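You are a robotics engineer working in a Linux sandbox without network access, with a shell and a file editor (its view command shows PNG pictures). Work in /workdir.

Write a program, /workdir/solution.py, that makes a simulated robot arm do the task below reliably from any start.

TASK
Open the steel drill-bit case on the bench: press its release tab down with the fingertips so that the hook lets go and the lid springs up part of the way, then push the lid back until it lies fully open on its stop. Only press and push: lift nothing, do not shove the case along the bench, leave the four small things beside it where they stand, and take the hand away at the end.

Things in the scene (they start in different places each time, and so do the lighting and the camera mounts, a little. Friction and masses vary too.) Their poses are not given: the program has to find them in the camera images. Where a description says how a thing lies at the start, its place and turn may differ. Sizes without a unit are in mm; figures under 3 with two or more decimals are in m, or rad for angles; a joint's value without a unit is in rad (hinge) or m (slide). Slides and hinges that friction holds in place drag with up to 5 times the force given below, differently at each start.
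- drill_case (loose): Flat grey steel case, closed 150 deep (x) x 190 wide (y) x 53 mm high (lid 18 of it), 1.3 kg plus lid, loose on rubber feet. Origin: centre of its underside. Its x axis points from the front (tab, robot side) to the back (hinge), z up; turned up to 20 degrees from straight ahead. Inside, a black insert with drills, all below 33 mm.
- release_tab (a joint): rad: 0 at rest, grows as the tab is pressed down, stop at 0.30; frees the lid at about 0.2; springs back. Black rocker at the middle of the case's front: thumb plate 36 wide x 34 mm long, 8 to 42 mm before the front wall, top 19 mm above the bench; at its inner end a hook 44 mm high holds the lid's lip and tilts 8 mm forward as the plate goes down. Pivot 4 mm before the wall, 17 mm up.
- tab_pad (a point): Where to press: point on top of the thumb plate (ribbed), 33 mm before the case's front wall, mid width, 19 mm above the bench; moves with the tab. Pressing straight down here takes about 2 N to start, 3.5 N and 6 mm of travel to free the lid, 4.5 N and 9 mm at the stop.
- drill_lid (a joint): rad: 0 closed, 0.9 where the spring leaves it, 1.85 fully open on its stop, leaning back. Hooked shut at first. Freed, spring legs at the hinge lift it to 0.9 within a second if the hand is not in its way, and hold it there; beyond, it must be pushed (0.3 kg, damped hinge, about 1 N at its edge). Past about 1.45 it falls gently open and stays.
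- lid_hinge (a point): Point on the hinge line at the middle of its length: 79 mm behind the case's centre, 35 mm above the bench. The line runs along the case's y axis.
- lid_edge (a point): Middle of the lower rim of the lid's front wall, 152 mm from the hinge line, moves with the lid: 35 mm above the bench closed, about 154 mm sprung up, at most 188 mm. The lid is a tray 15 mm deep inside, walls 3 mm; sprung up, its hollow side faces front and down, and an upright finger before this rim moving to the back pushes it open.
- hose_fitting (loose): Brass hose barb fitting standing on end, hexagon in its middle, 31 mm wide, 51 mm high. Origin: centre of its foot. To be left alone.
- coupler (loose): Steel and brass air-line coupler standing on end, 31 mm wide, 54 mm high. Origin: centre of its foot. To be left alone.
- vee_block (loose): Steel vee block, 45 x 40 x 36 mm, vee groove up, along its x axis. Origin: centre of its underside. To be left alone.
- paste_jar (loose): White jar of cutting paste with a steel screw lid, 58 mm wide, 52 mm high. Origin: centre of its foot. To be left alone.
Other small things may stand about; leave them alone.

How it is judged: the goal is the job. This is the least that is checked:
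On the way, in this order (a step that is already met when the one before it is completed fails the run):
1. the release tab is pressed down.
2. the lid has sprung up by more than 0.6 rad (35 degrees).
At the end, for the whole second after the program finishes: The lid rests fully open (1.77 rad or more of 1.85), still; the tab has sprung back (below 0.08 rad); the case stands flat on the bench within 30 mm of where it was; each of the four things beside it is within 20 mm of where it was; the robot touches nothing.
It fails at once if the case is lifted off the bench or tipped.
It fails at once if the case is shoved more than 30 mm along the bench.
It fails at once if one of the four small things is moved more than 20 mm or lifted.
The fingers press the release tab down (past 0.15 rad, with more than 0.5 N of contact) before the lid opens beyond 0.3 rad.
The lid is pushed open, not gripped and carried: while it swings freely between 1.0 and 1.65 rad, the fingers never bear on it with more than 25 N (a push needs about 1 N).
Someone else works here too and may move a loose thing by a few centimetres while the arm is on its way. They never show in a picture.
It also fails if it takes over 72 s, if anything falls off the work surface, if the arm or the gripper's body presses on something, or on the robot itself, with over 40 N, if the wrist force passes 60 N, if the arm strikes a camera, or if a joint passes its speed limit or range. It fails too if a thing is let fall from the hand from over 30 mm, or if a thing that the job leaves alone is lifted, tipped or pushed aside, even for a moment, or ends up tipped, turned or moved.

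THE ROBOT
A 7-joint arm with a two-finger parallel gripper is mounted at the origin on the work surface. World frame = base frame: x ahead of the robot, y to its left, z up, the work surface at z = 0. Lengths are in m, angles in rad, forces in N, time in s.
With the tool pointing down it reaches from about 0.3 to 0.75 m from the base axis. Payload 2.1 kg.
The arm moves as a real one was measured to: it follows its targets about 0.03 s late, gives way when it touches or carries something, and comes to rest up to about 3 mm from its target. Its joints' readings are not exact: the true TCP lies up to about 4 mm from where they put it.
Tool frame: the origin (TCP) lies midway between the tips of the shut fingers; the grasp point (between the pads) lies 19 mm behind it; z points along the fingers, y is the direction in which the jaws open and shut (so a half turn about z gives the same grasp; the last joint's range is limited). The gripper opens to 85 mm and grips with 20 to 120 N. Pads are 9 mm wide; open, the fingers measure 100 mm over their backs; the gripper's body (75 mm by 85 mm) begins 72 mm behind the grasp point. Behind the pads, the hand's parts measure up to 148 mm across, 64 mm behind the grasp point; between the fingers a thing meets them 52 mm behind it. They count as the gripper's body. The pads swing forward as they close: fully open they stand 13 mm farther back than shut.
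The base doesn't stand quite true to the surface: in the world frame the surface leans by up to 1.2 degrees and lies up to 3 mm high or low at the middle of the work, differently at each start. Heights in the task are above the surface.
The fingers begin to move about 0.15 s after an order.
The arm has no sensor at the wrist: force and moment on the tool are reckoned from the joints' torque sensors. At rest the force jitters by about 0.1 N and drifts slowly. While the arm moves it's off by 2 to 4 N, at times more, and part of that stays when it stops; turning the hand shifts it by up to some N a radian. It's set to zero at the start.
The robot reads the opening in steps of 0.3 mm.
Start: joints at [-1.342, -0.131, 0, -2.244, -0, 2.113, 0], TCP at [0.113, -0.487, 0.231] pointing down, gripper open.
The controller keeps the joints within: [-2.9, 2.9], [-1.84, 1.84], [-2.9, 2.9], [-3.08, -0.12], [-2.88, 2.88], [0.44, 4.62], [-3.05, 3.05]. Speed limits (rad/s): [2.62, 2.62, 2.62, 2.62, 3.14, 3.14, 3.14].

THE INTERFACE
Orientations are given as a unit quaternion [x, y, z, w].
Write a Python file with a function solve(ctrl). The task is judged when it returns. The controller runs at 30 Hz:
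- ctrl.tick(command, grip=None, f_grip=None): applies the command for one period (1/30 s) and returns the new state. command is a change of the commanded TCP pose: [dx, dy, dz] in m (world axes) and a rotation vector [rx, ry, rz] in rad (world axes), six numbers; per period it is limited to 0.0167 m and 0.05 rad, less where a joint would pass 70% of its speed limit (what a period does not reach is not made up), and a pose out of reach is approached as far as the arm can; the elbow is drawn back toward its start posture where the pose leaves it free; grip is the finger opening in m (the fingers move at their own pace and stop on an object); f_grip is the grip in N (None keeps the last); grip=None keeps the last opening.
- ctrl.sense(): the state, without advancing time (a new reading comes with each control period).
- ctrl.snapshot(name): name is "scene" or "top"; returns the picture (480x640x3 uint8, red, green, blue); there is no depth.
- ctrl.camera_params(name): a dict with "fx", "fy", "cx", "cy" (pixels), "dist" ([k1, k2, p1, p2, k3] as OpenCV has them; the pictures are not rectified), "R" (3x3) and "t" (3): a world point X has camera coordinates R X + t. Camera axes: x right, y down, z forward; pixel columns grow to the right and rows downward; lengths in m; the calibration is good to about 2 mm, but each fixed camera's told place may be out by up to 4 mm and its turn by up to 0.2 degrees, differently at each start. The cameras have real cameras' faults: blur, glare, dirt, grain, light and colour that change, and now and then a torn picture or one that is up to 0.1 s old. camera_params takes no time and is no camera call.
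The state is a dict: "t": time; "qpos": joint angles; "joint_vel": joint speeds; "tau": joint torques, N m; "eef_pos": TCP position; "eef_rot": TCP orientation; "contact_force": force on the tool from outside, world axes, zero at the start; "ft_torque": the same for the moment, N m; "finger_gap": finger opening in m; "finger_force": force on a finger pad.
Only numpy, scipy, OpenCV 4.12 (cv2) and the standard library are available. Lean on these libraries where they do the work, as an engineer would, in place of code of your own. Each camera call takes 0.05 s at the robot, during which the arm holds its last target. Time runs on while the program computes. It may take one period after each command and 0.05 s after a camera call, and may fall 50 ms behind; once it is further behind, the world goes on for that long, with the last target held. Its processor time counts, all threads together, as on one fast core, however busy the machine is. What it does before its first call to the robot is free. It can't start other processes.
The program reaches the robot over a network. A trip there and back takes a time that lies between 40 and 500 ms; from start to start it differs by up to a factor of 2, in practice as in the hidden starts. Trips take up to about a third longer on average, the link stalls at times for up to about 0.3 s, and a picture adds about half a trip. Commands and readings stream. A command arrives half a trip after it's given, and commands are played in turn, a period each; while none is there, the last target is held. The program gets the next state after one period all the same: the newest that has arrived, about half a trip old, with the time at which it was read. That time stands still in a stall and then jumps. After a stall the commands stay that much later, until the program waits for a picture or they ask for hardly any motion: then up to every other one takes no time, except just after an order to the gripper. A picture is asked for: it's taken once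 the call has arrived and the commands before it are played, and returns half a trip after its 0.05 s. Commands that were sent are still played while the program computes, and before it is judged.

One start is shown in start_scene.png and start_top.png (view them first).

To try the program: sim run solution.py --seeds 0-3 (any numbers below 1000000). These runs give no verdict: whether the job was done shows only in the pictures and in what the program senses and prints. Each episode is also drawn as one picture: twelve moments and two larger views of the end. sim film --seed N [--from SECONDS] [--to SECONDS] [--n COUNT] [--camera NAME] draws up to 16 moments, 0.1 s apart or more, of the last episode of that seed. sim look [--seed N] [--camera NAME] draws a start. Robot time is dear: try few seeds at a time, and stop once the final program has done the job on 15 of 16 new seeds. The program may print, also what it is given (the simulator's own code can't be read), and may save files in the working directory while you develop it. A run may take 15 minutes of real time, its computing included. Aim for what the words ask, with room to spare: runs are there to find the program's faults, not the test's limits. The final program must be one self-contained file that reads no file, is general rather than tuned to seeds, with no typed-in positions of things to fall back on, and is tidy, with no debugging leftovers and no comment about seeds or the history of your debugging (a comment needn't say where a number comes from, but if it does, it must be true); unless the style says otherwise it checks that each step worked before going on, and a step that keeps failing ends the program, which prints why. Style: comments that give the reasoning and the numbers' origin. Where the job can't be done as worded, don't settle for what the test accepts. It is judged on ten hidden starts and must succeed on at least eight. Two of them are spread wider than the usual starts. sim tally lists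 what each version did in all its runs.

View /workdir/start_scene.png

View /workdir/start_top.png

```bash
cd /workdir; ls -la; sim --help; sim run --help; sim look --help; sim film --help; nproc; python3 -c "import cv2, scipy; print(cv2.__version__, scipy.__version__)"
```

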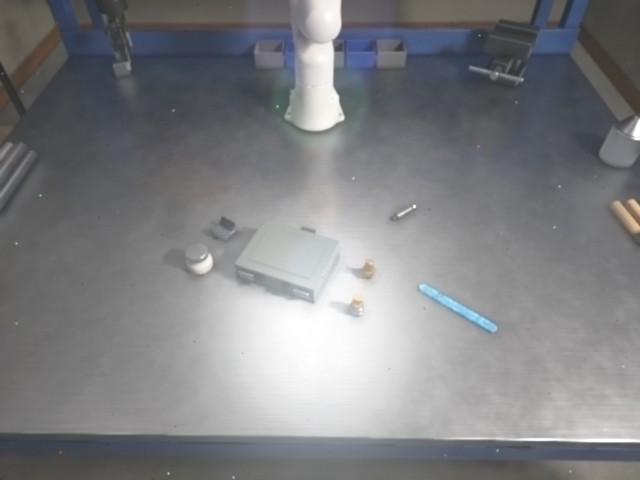

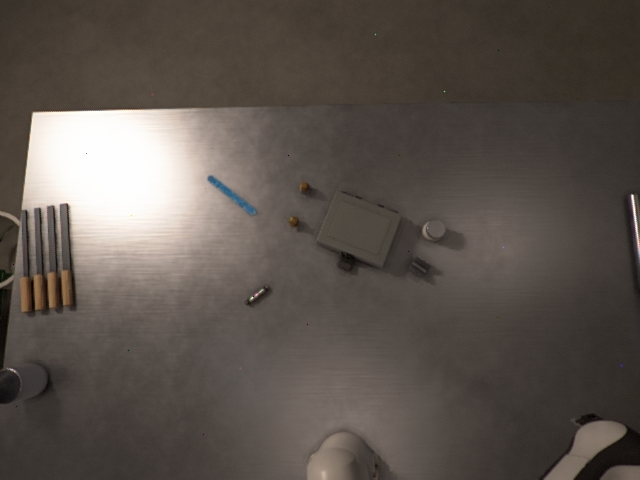

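```text
total 636
drwxr-xr-x  3 agent agent   4096 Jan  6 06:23 .
drwxr-xr-x 23 root  root    4096 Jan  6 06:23 ..
drwxr-xr-x  2 agent agent   4096 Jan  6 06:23 pics
-rw-r--r--  1 agent agent 303565 Jan  1  1970 start_scene.png
-rw-r--r--  1 agent agent 328879 Jan  1  1970 start_top.png
usage: sim [-h] {run,look,film,tally} ...

positional arguments:
  {run,look,film,tally}

options:
  -h, --help            show this help message and exit
usage: sim run [-h] [--seeds SEEDS] [--film] program

positional arguments:
  program

options:
  -h, --help     show this help message and exit
  --seeds SEEDS
  --film
usage: sim look [-h] [--seed SEED] [--camera CAMERA]

options:
  -h, --help       show this help message and exit
  --seed SEED
  --camera CAMERA
usage: sim film [-h] [--seed SEED] [--from START] [--to STOP] [--n N]
                [--camera CAMERA]

options:
  -h, --help       show this help message and exit
  --seed SEED
  --from START
  --to STOP
  --n N
  --camera CAMERA
4
4.12.0 1.16.1
```

```bash
cd /workdir; mkdir -p data; cat > grab.py <<'E'
import numpy as np, pickle, time, os
def solve(ctrl):
    s=ctrl.sense()
    d={'s':s}
    for n in ('top','scene'):
        d[n+'_p']=ctrl.camera_params(n)
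        d[n]=[ctrl.snapshot(n) for _ in range(3)]
    k=len(os.listdir('/workdir/data'))
    pickle.dump(d,open('/workdir/data/g%03d.pkl'%k,'wb'))
    print(k,ctrl.sense()['t'])
    if k==0: print(s,d['top_p'],d['scene_p'])
E
time sim run grab.py --seeds 0-3; ls data pics; time sim look --seed 4; sim tally
```

```text
seed 0: ran (4.41 s)
  peaks (forces smoothed over 0.04 s; joint_speed as a share of its limit): {'wrist_N': 0.05, 'joint_speed': 0.0}
  printed:
    3 2.9083
seed 1: ran (4.08 s)
  peaks (forces smoothed over 0.04 s; joint_speed as a share of its limit): {'wrist_N': 0.07, 'joint_speed': 0.0}
  printed:
    2 2.625
seed 2: ran (3.7 s)
  peaks (forces smoothed over 0.04 s; joint_speed as a share of its limit): {'wrist_N': 0.05, 'joint_speed': 0.0}
  printed:
    0 2.275
    {'t': 0.0, 'qpos': array([-1.34199629e+00, -1.31891232e-01,  2.83218469e-05, -2.24576691e+00,
           -3.01522325e-05,  2.11198178e+00,  6.16000757e-07]), 'joint_vel': array([ 0.0023328 ,  0.00086205,  0.00201985, -0.00234476,  0.00176349,
            0.00123373,  0.00133525]), 'tau': array([ -0.18557141, -26.24173739,  -0.33173514,  24.06188113,
             0.68540448,   2.73388476,  -0.07554999]), 'eef_pos': array([ 0.11319516, -0.48603862,  0.23070142]), 'eef_rot': array([ 7.83214462e-01, -6.21750923e-01, -7.50847018e-04, -5.77198185e-04]), 'contact_force': array([0., 0., 0.]), 'ft_torque': array([ 0.00167478,  0.00873743, -0.00475873]), 'finger_force': 0.0, 'finger_gap': 0.085284} {'fx': 432.1133333333333, 'fy': 431.56666666666666, 'cx': 324.15333333333336, 'cy': 239.78666666666666, 'dist': array([-0.0562 ,  0.06441,  0.0006 ,  0.00081, -0.02084]), 'R': array([[ 0.01465219, -0.99978957,  0.01435747],
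           [-0.98326242, -0.01701496, -0.18139875],
           [ 0.18160487, -0.01145927, -0.98330481]]), 't': array([0.01083672, 0.58787193, 1.11339652])} {'fx': 474.5333333333333, 'fy': 474.5333333333333, 'cx': 314.8333333333333, 'cy': 242.96666666666667, 'dist': array([0.0033, 0.    , 0.    , 0.    , 0.    ]), 'R': array([[-0.04339242,  0.99905514, -0.00243472],
           [ 0.7376758 ,  0.03039611, -0.67447052],
           [-0.67375924, -0.03106294, -0.73829776]]), 't': array([ 0.00660897, -0.40719467,  1.50361119])}
seed 3: ran (4.03 s)
  peaks (forces smoothed over 0.04 s; joint_speed as a share of its limit): {'wrist_N': 0.05, 'joint_speed': 0.0}
  printed:
    1 2.6
4 run
data:
g000.pkl
g001.pkl
g002.pkl
g003.pkl

pics:
picture: /workdir/pics/look_1.png
version 1, grab.py: 4 runs, on seeds 0-3; peak wrist force 0 N, highest fall 0 mm, largest shift of a thing to be left alone 0 mm
The program as it stands hasn't run.

real	0m27.258s
user	0m0.064s
sys	0m0.019s

real	0m7.530s
user	0m0.057s
sys	0m0.020s
```

```bash
cd /workdir; cat > v.py <<'E'
import pickle,cv2,numpy as np,glob
rows=[]
for f in sorted(glob.glob('data/g*.pkl')):
    d=pickle.load(open(f,'rb')); r=[]
    for n in('top','scene'):
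        p=d[n+'_p']; print(f,n,np.round(-p['R'].T@p['t'],3),p['fx'])
        uv=cv2.projectPoints(np.array([[.58,0,.03]]),cv2.Rodrigues(p['R'])[0],p['t'],np.array([[p['fx'],0,p['cx']],[0,p['fy'],p['cy']],[0,0,1]]),p['dist'])[0].ravel().astype(int)
        im=np.mean(d[n],0).astype(np.uint8)
        r.append(cv2.resize(im[uv[1]-75:uv[1]+75,uv[0]-120:uv[0]+120],None,fx=3,fy=3,interpolation=cv2.INTER_CUBIC))
    rows.append(np.hstack(r))
cv2.imwrite('v.png',np.vstack(rows)[...,::-1])
E
python3 v.py; file pics/*
```

View /workdir/v.png

View /workdir/pics/look_1.png

```text
data/g000.pkl top [0.376 0.034 1.201] 432.1133333333333
data/g000.pkl scene [1.314 0.052 0.835] 474.5333333333333
data/g001.pkl top [0.369 0.026 1.197] 432.1133333333333
data/g001.pkl scene [1.299 0.043 0.846] 474.5333333333333
data/g002.pkl top [0.39  0.034 1.203] 432.1133333333333
data/g002.pkl scene [1.312 0.038 0.797] 474.5333333333333
data/g003.pkl top [0.386 0.009 1.179] 432.1133333333333
data/g003.pkl scene [1.297 0.05  0.848] 474.5333333333333
bash: file: command not found
```

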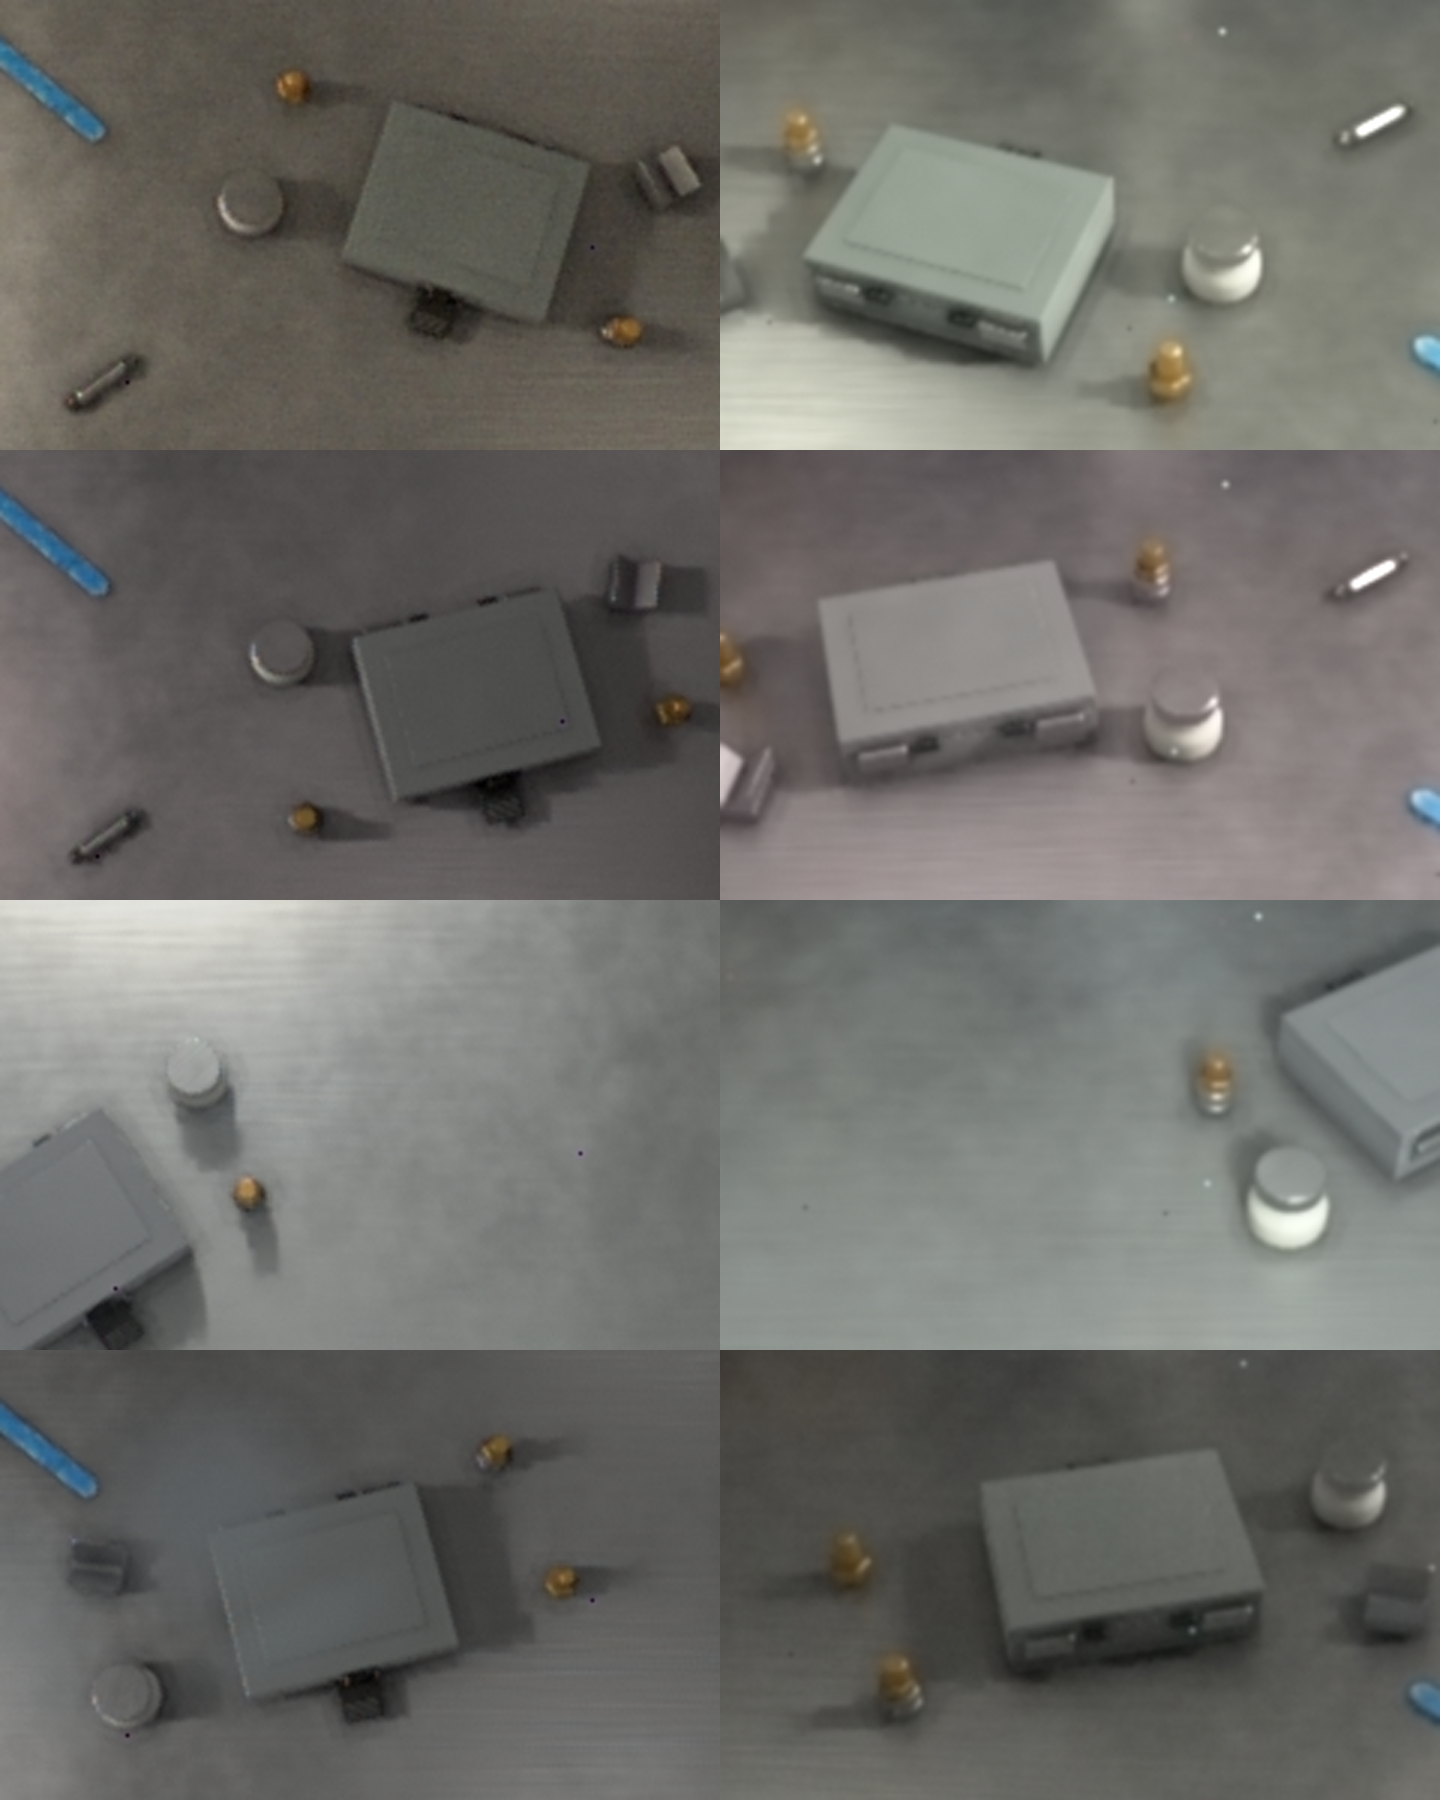

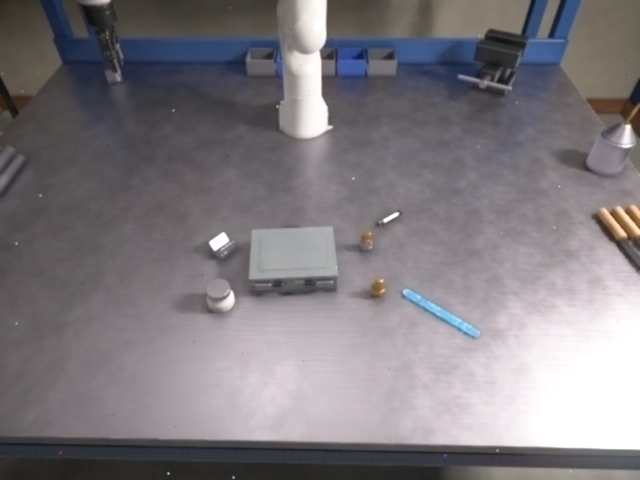

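```bash
cd /workdir; sed -i "s/^    k=len.*/    k=int(abs(d['top_p']['t'].sum())*1e7)%100000/; s/g%03d/g%05d/; /if k==0/d" grab.py; sim run grab.py --seeds 4-19 | grep -A0 -E "^seed|^    [0-9]" | paste - -; cat > v.py <<'E'
import pickle,cv2,numpy as np,glob
for n,sl in(('top',np.s_[130:340,140:520]),('scene',np.s_[170:380,130:510])):
    t=[np.median(pickle.load(open(f,'rb'))[n],0).astype(np.uint8)[sl] for f in sorted(glob.glob('data/g*.pkl'))]
    cv2.imwrite(n+'.png',np.vstack([np.hstack(t[i:i+4]) for i in range(0,20,4)])[...,::-1])
E
python3 v.py
```

View /workdir/top.png

View /workdir/scene.png

```text
seed 4: ran (3.74 s)	--
    34253 2.2917	seed 5: ran (3.89 s)
--	    49869 2.4167
seed 6: ran (3.64 s)	--
    59110 2.225	seed 7: ran (4.71 s)
--	    71704 3.2083
seed 8: ran (4.48 s)	--
    39880 3.0083	seed 9: ran (4.34 s)
--	    43802 2.875
seed 10: ran (4.36 s)	--
    6830 2.9167	seed 11: ran (4.73 s)
--	    37853 3.2667
seed 12: ran (3.54 s)	--
    61416 2.1417	seed 13: ran (3.68 s)
--	    45656 2.275
seed 14: ran (3.95 s)	--
    71611 2.5083	seed 15: ran (4.18 s)
--	    49088 2.75
seed 16: ran (4.3 s)	--
    95659 2.8083	seed 17: ran (4.0 s)
--	    94018 2.5833
seed 18: ran (4.32 s)	--
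    57460 2.825	seed 19: ran (3.5 s)
--	    815 2.1
```

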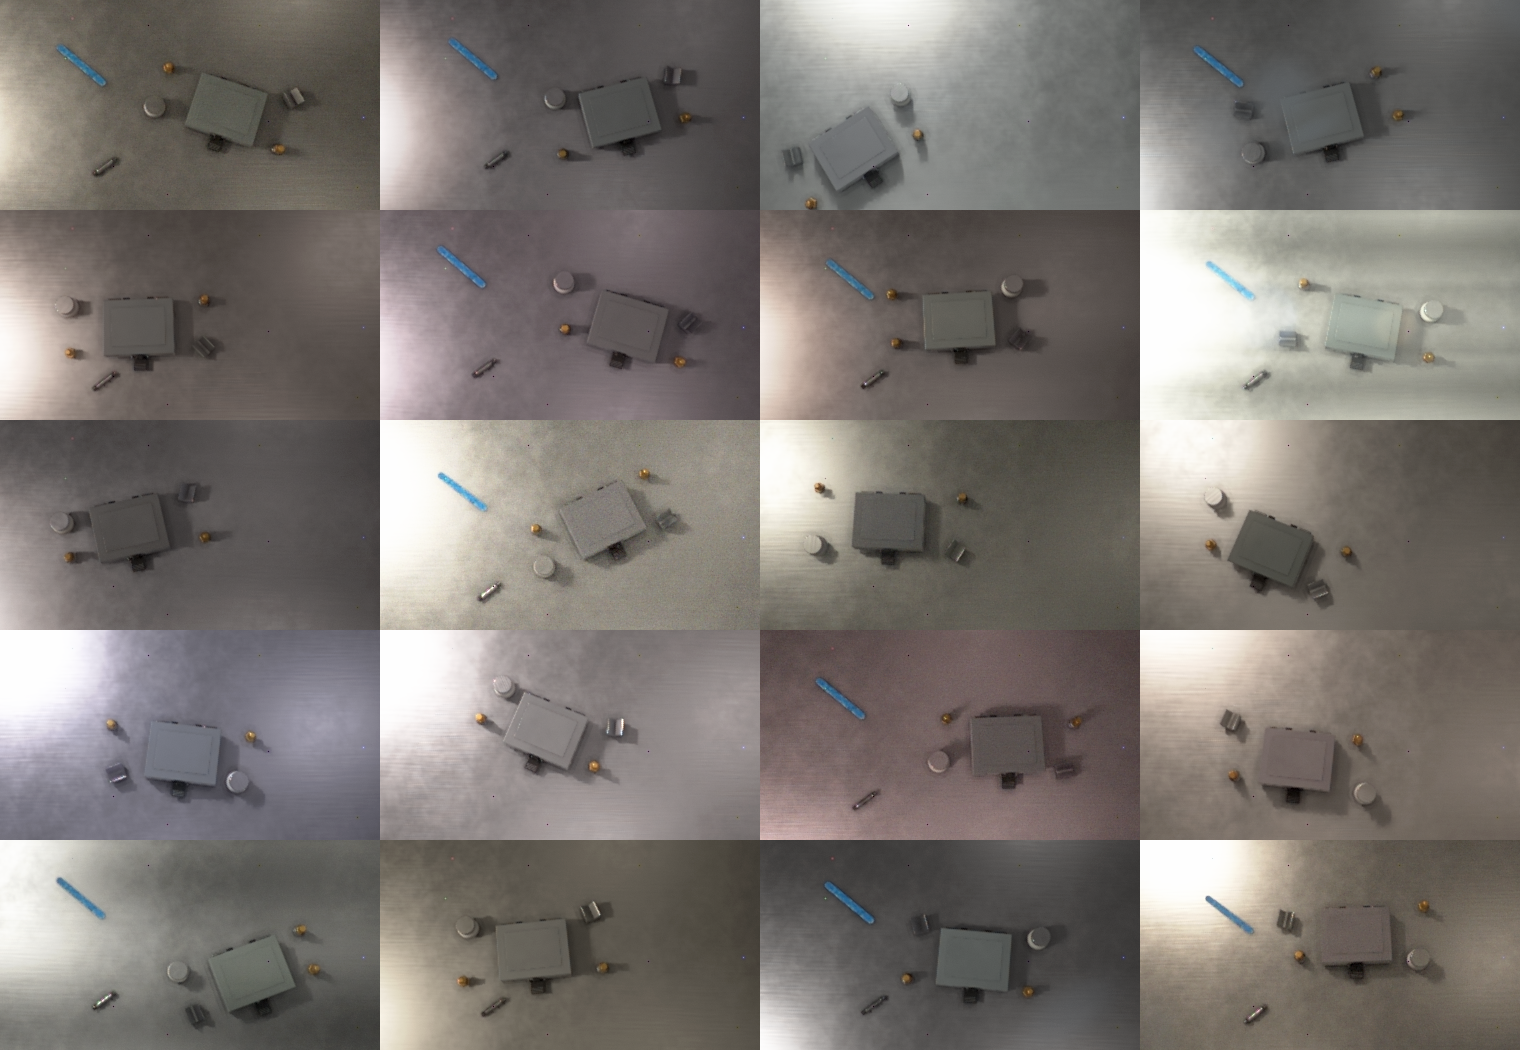

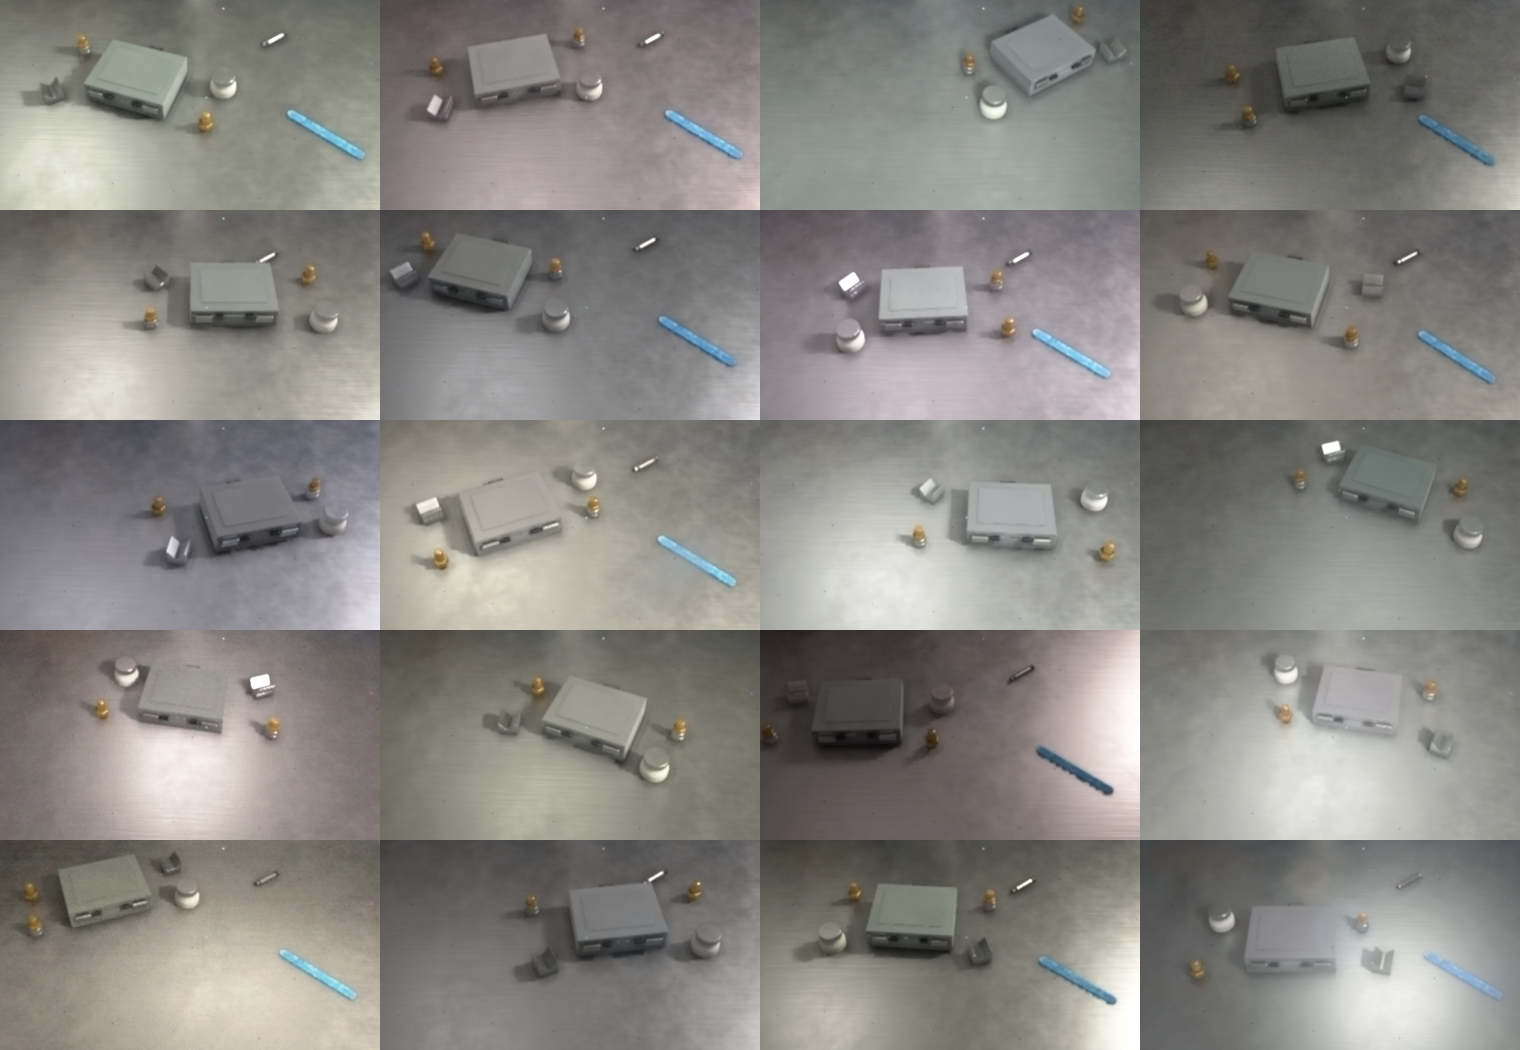

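```bash
cd /workdir; cat > vis.py <<'E'
import cv2
import numpy as np
from scipy.spatial.transform import Rotation

# ---- The case, in its own frame, from the task's description (m, rad) ----
HALF_DEPTH, HALF_WIDTH, HEIGHT = 0.075, 0.095, 0.053
HINGE = np.array([0.079, 0.0, 0.035])
RIM_RADIUS = 0.152
TAB_MIDDLE = np.array([-0.100, 0.0, 0.019])  # the plate spans 8 to 42 mm before the wall
LID_SPRUNG, LID_OPEN = 0.9, 1.85


def to_world(poses, points):
    """Case-frame points (..., 3) for poses (n, 3) of x, y, yaw -> (n, ..., 3)."""
    x, y, yaw = np.atleast_2d(poses).T.reshape((3, -1) + (1,) * (points.ndim - 1))
    c, s = np.cos(yaw), np.sin(yaw)
    px, py, pz = np.moveaxis(points, -1, 0)
    return np.stack([x + c * px - s * py, y + s * px + c * py, pz + 0 * x], -1)


def swing(points, angle):
    """Where points of the closed lid lie when it is open by angle."""
    return (points - HINGE) @ Rotation.from_rotvec([0, angle, 0]).as_matrix().T + HINGE


def lid_outline(angle=0.0):
    """The four edges of the lid's top face, each cut into 4 pieces: (16, 2, 3)."""
    corners = np.array([[-1, -1, 1], [-1, 1, 1], [1, 1, 1], [1, -1, 1], [-1, -1, 1]])
    corners = swing(corners * [HALF_DEPTH, HALF_WIDTH, HEIGHT], angle)
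    cuts = np.linspace(corners[:-1], corners[1:], 5, axis=1)
    return np.stack([cuts[:, :-1], cuts[:, 1:]], 2).reshape(-1, 2, 3)


def grid(*axes):
    return np.stack(np.meshgrid(*axes, indexing="ij"), -1).reshape(-1, len(axes))


class View:
    """A rectified picture with its camera, prepared for matching the case's model."""

    def __init__(self, params, frames):
        self.R, self.t = np.asarray(params["R"]), np.asarray(params["t"])
        self.K = np.array([[params["fx"], 0, params["cx"]], [0, params["fy"], params["cy"]], [0, 0, 1]])
        picture = cv2.undistort(np.median(frames, 0).astype(np.float32), self.K, np.asarray(params["dist"]))
        # Logarithms make contrasts independent of the light; the offset tames grain in the dark.
        self.log = cv2.GaussianBlur(np.log(picture + 20), (0, 0), 0.7)
        self.du = cv2.Sobel(self.log, cv2.CV_32F, 1, 0, scale=1 / 8)
        self.dv = cv2.Sobel(self.log, cv2.CV_32F, 0, 1, scale=1 / 8)

    def project(self, points):
        p = (points @ self.R.T + self.t) @ self.K.T
        return (p[..., :2] / p[..., 2:]).astype(np.float32)

    def on_plane(self, pixel, z):
        eye = -self.R.T @ self.t
        ray = self.R.T @ np.linalg.solve(self.K, [*pixel, 1])
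        return eye + ray * (z - eye[2]) / ray[2]

    @staticmethod
    def sample(image, pixels):
        flat = pixels.reshape(len(pixels), -1, 2)
        return cv2.remap(image, flat, None, cv2.INTER_LINEAR).reshape(pixels.shape[:-1] + (-1,))

    def edge_score(self, pieces):
        """How well world segments (n, k, 2, 3) lie on edges of the picture: (n,) in 0..1."""
        ends = self.project(pieces)
        along = ends[:, :, 1] - ends[:, :, 0]
        steps = np.linspace(0.08, 0.92, 6, dtype=np.float32)[:, None]
        pixels = ends[:, :, :1] + steps * along[:, :, None]
        along /= np.linalg.norm(along, axis=-1, keepdims=True) + 1e-6
        across = (self.sample(self.du, pixels).mean(2) * along[..., 1:]
                  - self.sample(self.dv, pixels).mean(2) * along[..., :1])
        strength = np.linalg.norm(across, axis=-1)
        return (strength / (strength + 0.04)).mean(1)

    def case_score(self, poses):
        return self.edge_score(to_world(poses, lid_outline()))

    def tab_score(self, poses):
        """How much darker the thumb plate's place is than the bench on its three free sides."""
        inside = grid([-0.011, 0, 0.011], [-0.012, 0, 0.012], [0.0])
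        sides = np.array([grid([-0.024], [-0.012, 0, 0.012], [0.0]),
                          grid([-0.011, -0.004, 0.003], [-0.025], [0.0]),
                          grid([-0.011, -0.004, 0.003], [0.025], [0.0])])
        plate, bench = (self.sample(self.log, self.project(to_world(poses, TAB_MIDDLE + p)))
                        for p in (inside, sides))
        contrast = bench.mean((2, 3)) - plate.mean((1, 2))[:, None]
        return np.tanh(contrast / 0.4).mean(1)

    def dark_spots(self, count=12):
        """World x, y of the most distinct dark patches of the thumb plate's size within reach."""
        grey = self.log.mean(2)
        dark = cv2.blur(grey, (31, 31)) - cv2.blur(grey, (11, 11))
        rows, cols = np.nonzero((dark == cv2.dilate(dark, np.ones((15, 15)))) & (dark > 0.03))
        order = np.argsort(-dark[rows, cols])
        spots = [self.on_plane((cols[i], rows[i]), TAB_MIDDLE[2])[:2] for i in order]
        return [p for p in spots if p[0] > 0.15 and 0.22 < np.hypot(*p) < 0.8][:count]


def best_near(score, pose, reach, step):
    """Best pose on a grid of +-reach around pose. A turn counts by how far it moves the outline."""
    axis = np.arange(-reach, reach + step / 2, step)
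    poses = pose + grid(axis, axis, axis / 0.1)
    values = score(poses)
    return poses[values.argmax()], values.max()


def polish(score, pose):
    pose, _ = best_near(score, pose, 0.008, 0.002)
    return best_near(score, pose, 0.002, 0.0005)


def find_case(top, scene):
    def top_score(poses):
        return top.case_score(poses) + 0.3 * top.tab_score(poses)

    def both(poses):
        return top_score(poses) + scene.case_score(poses)

    shifts = np.arange(-0.012, 0.013, 0.004)
    guesses = grid(shifts, shifts, np.radians(np.arange(-50, 51, 4)))
    guesses[:, :2] -= TAB_MIDDLE[0] * np.c_[np.cos(guesses[:, 2]), np.sin(guesses[:, 2])]
    found = []
    for spot in top.dark_spots():
        poses = guesses + [*spot, 0]
        found.append(polish(both, poses[both(poses).argmax()]))
    found.sort(key=lambda f: -f[1])
    pose = found[0][0]
    return found, polish(top_score, pose), polish(scene.case_score, pose)
E
cat > t.py <<'E'
import pickle,glob,time
from vis import *
cv2.setNumThreads(1)
T=[]
for f in sorted(glob.glob('data/g*.pkl')):
    d=pickle.load(open(f,'rb')); t0=time.time()
    top,sc=[View(d[n+'_p'],d[n]) for n in('top','scene')]
    fo,(pt,st),(ps,ss)=find_case(top,sc)
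    oth=[s for p,s in fo if np.linalg.norm(p[:2]-fo[0][0][:2])>.02]
    print(f[5:],np.round(pt,3),'best %.2f 2nd %.2f top %.2f tab %.2f sc %.2f'%(fo[0][1],oth[0],top.case_score(pt)[0],top.tab_score(pt)[0],ss),np.round((ps-pt)*1000,1),'%.2fs'%(time.time()-t0))
    for v,p in((top,pt),(sc,ps)):
        c=v.project(to_world(p,np.array([-.015,0,.04])))[0].astype(int)
        im=(np.exp(v.log)-20)[c[1]-55:c[1]+55,c[0]-55:c[0]+55]; im=np.clip(im*130/im.mean(),0,255).astype(np.uint8)
        im=cv2.resize(im,None,fx=2,fy=2,interpolation=cv2.INTER_CUBIC)
        P=np.vstack([lid_outline()[:,0],TAB_MIDDLE+grid([-.017,.017],[-.018,.018],[0])])
        for q in v.project(to_world(p,P))[0]: cv2.circle(im,tuple((((q-c+55)*2+.5)*16).astype(int)),16,(255,0,0),-1,cv2.LINE_AA,4)
        T.append(im)
cv2.imwrite('v.png',np.vstack([np.hstack(T[i:i+8]) for i in range(0,40,8)])[...,::-1])
E
python3 t.py
```

View /workdir/v.png

```text
g000.pkl [ 0.593 -0.094 -0.294] best 1.73 2nd 0.84 top 0.81 tab 0.73 sc 0.71 [  2.    2.5 -35. ] 2.42s
g001.pkl [ 0.564 -0.101  0.274] best 1.78 2nd 1.02 top 0.82 tab 0.79 sc 0.80 [6.5 1.  0. ] 2.06s
g002.pkl [0.491 0.278 0.549] best 1.43 2nd 0.97 top 0.60 tab 0.79 sc 0.72 [ 6.5 -4.  10. ] 2.08s
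g003.pkl [0.566 0.027 0.254] best 1.53 2nd 0.85 top 0.74 tab 0.76 sc 0.75 [-10.   -1.5   0. ] 1.87s
g00815.pkl [0.576 0.142 0.04 ] best 1.69 2nd 0.90 top 0.74 tab 0.70 sc 0.77 [ -5.   0. -10.] 1.96s
g06830.pkl [ 0.554 -0.156 -0.249] best 1.69 2nd 0.84 top 0.76 tab 0.78 sc 0.71 [ 4.  0. -5.] 1.92s
g34253.pkl [0.589 0.    0.08 ] best 1.83 2nd 1.06 top 0.81 tab 0.76 sc 0.80 [-2.5  0.5 -5. ] 2.34s
g37853.pkl [ 0.564 -0.065 -0.18 ] best 1.40 2nd 0.77 top 0.59 tab 0.69 sc 0.70 [  7.5  -3.5 -25. ] 2.26s
g39880.pkl [0.592 0.162 0.274] best 1.47 2nd 0.89 top 0.66 tab 0.77 sc 0.61 [  3.   2. -25.] 2.34s
g43802.pkl [ 0.622 -0.078  0.424] best 1.54 2nd 0.97 top 0.73 tab 0.79 sc 0.57 [ -1.  -1. -10.] 2.44s
g45656.pkl [ 0.61   0.182 -0.035] best 1.70 2nd 0.88 top 0.77 tab 0.81 sc 0.73 [ -4.5   0.  -10. ] 2.37s
g49088.pkl [ 0.523  0.186 -0.364] best 1.64 2nd 0.86 top 0.75 tab 0.86 sc 0.65 [3. 2. 5.] 2.24s
g49869.pkl [ 0.542  0.027 -0.13 ] best 1.41 2nd 0.88 top 0.75 tab 0.68 sc 0.55 [ 4.5 -4.  10. ] 2.13s
g57460.pkl [ 0.59   0.094 -0.349] best 1.68 2nd 0.85 top 0.77 tab 0.69 sc 0.74 [  5.5   4.5 -15. ] 2.17s
g59110.pkl [ 0.581 -0.149  0.065] best 1.65 2nd 0.82 top 0.70 tab 0.86 sc 0.71 [ 2.5  0.5 -5. ] 2.34s
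g61416.pkl [ 0.531  0.095 -0.095] best 1.42 2nd 0.82 top 0.63 tab 0.92 sc 0.62 [ 11.5  -1.5 -10. ] 2.34s
g71611.pkl [ 0.507 -0.157  0.379] best 1.69 2nd 0.97 top 0.79 tab 0.72 sc 0.77 [  6.  -2. -10.] 2.10s
g71704.pkl [0.581 0.128 0.135] best 1.67 2nd 0.92 top 0.77 tab 0.59 sc 0.77 [-3.5  3.   0. ] 2.10s
g94018.pkl [ 0.55  -0.031 -0.07 ] best 1.71 2nd 0.78 top 0.86 tab 0.73 sc 0.83 [10.5 -3.5  5. ] 2.22s
g95659.pkl [ 0.636 -0.048  0.005] best 1.25 2nd 0.85 top 0.63 tab 0.79 sc 0.58 [  6.   7. -10.] 2.20s
```

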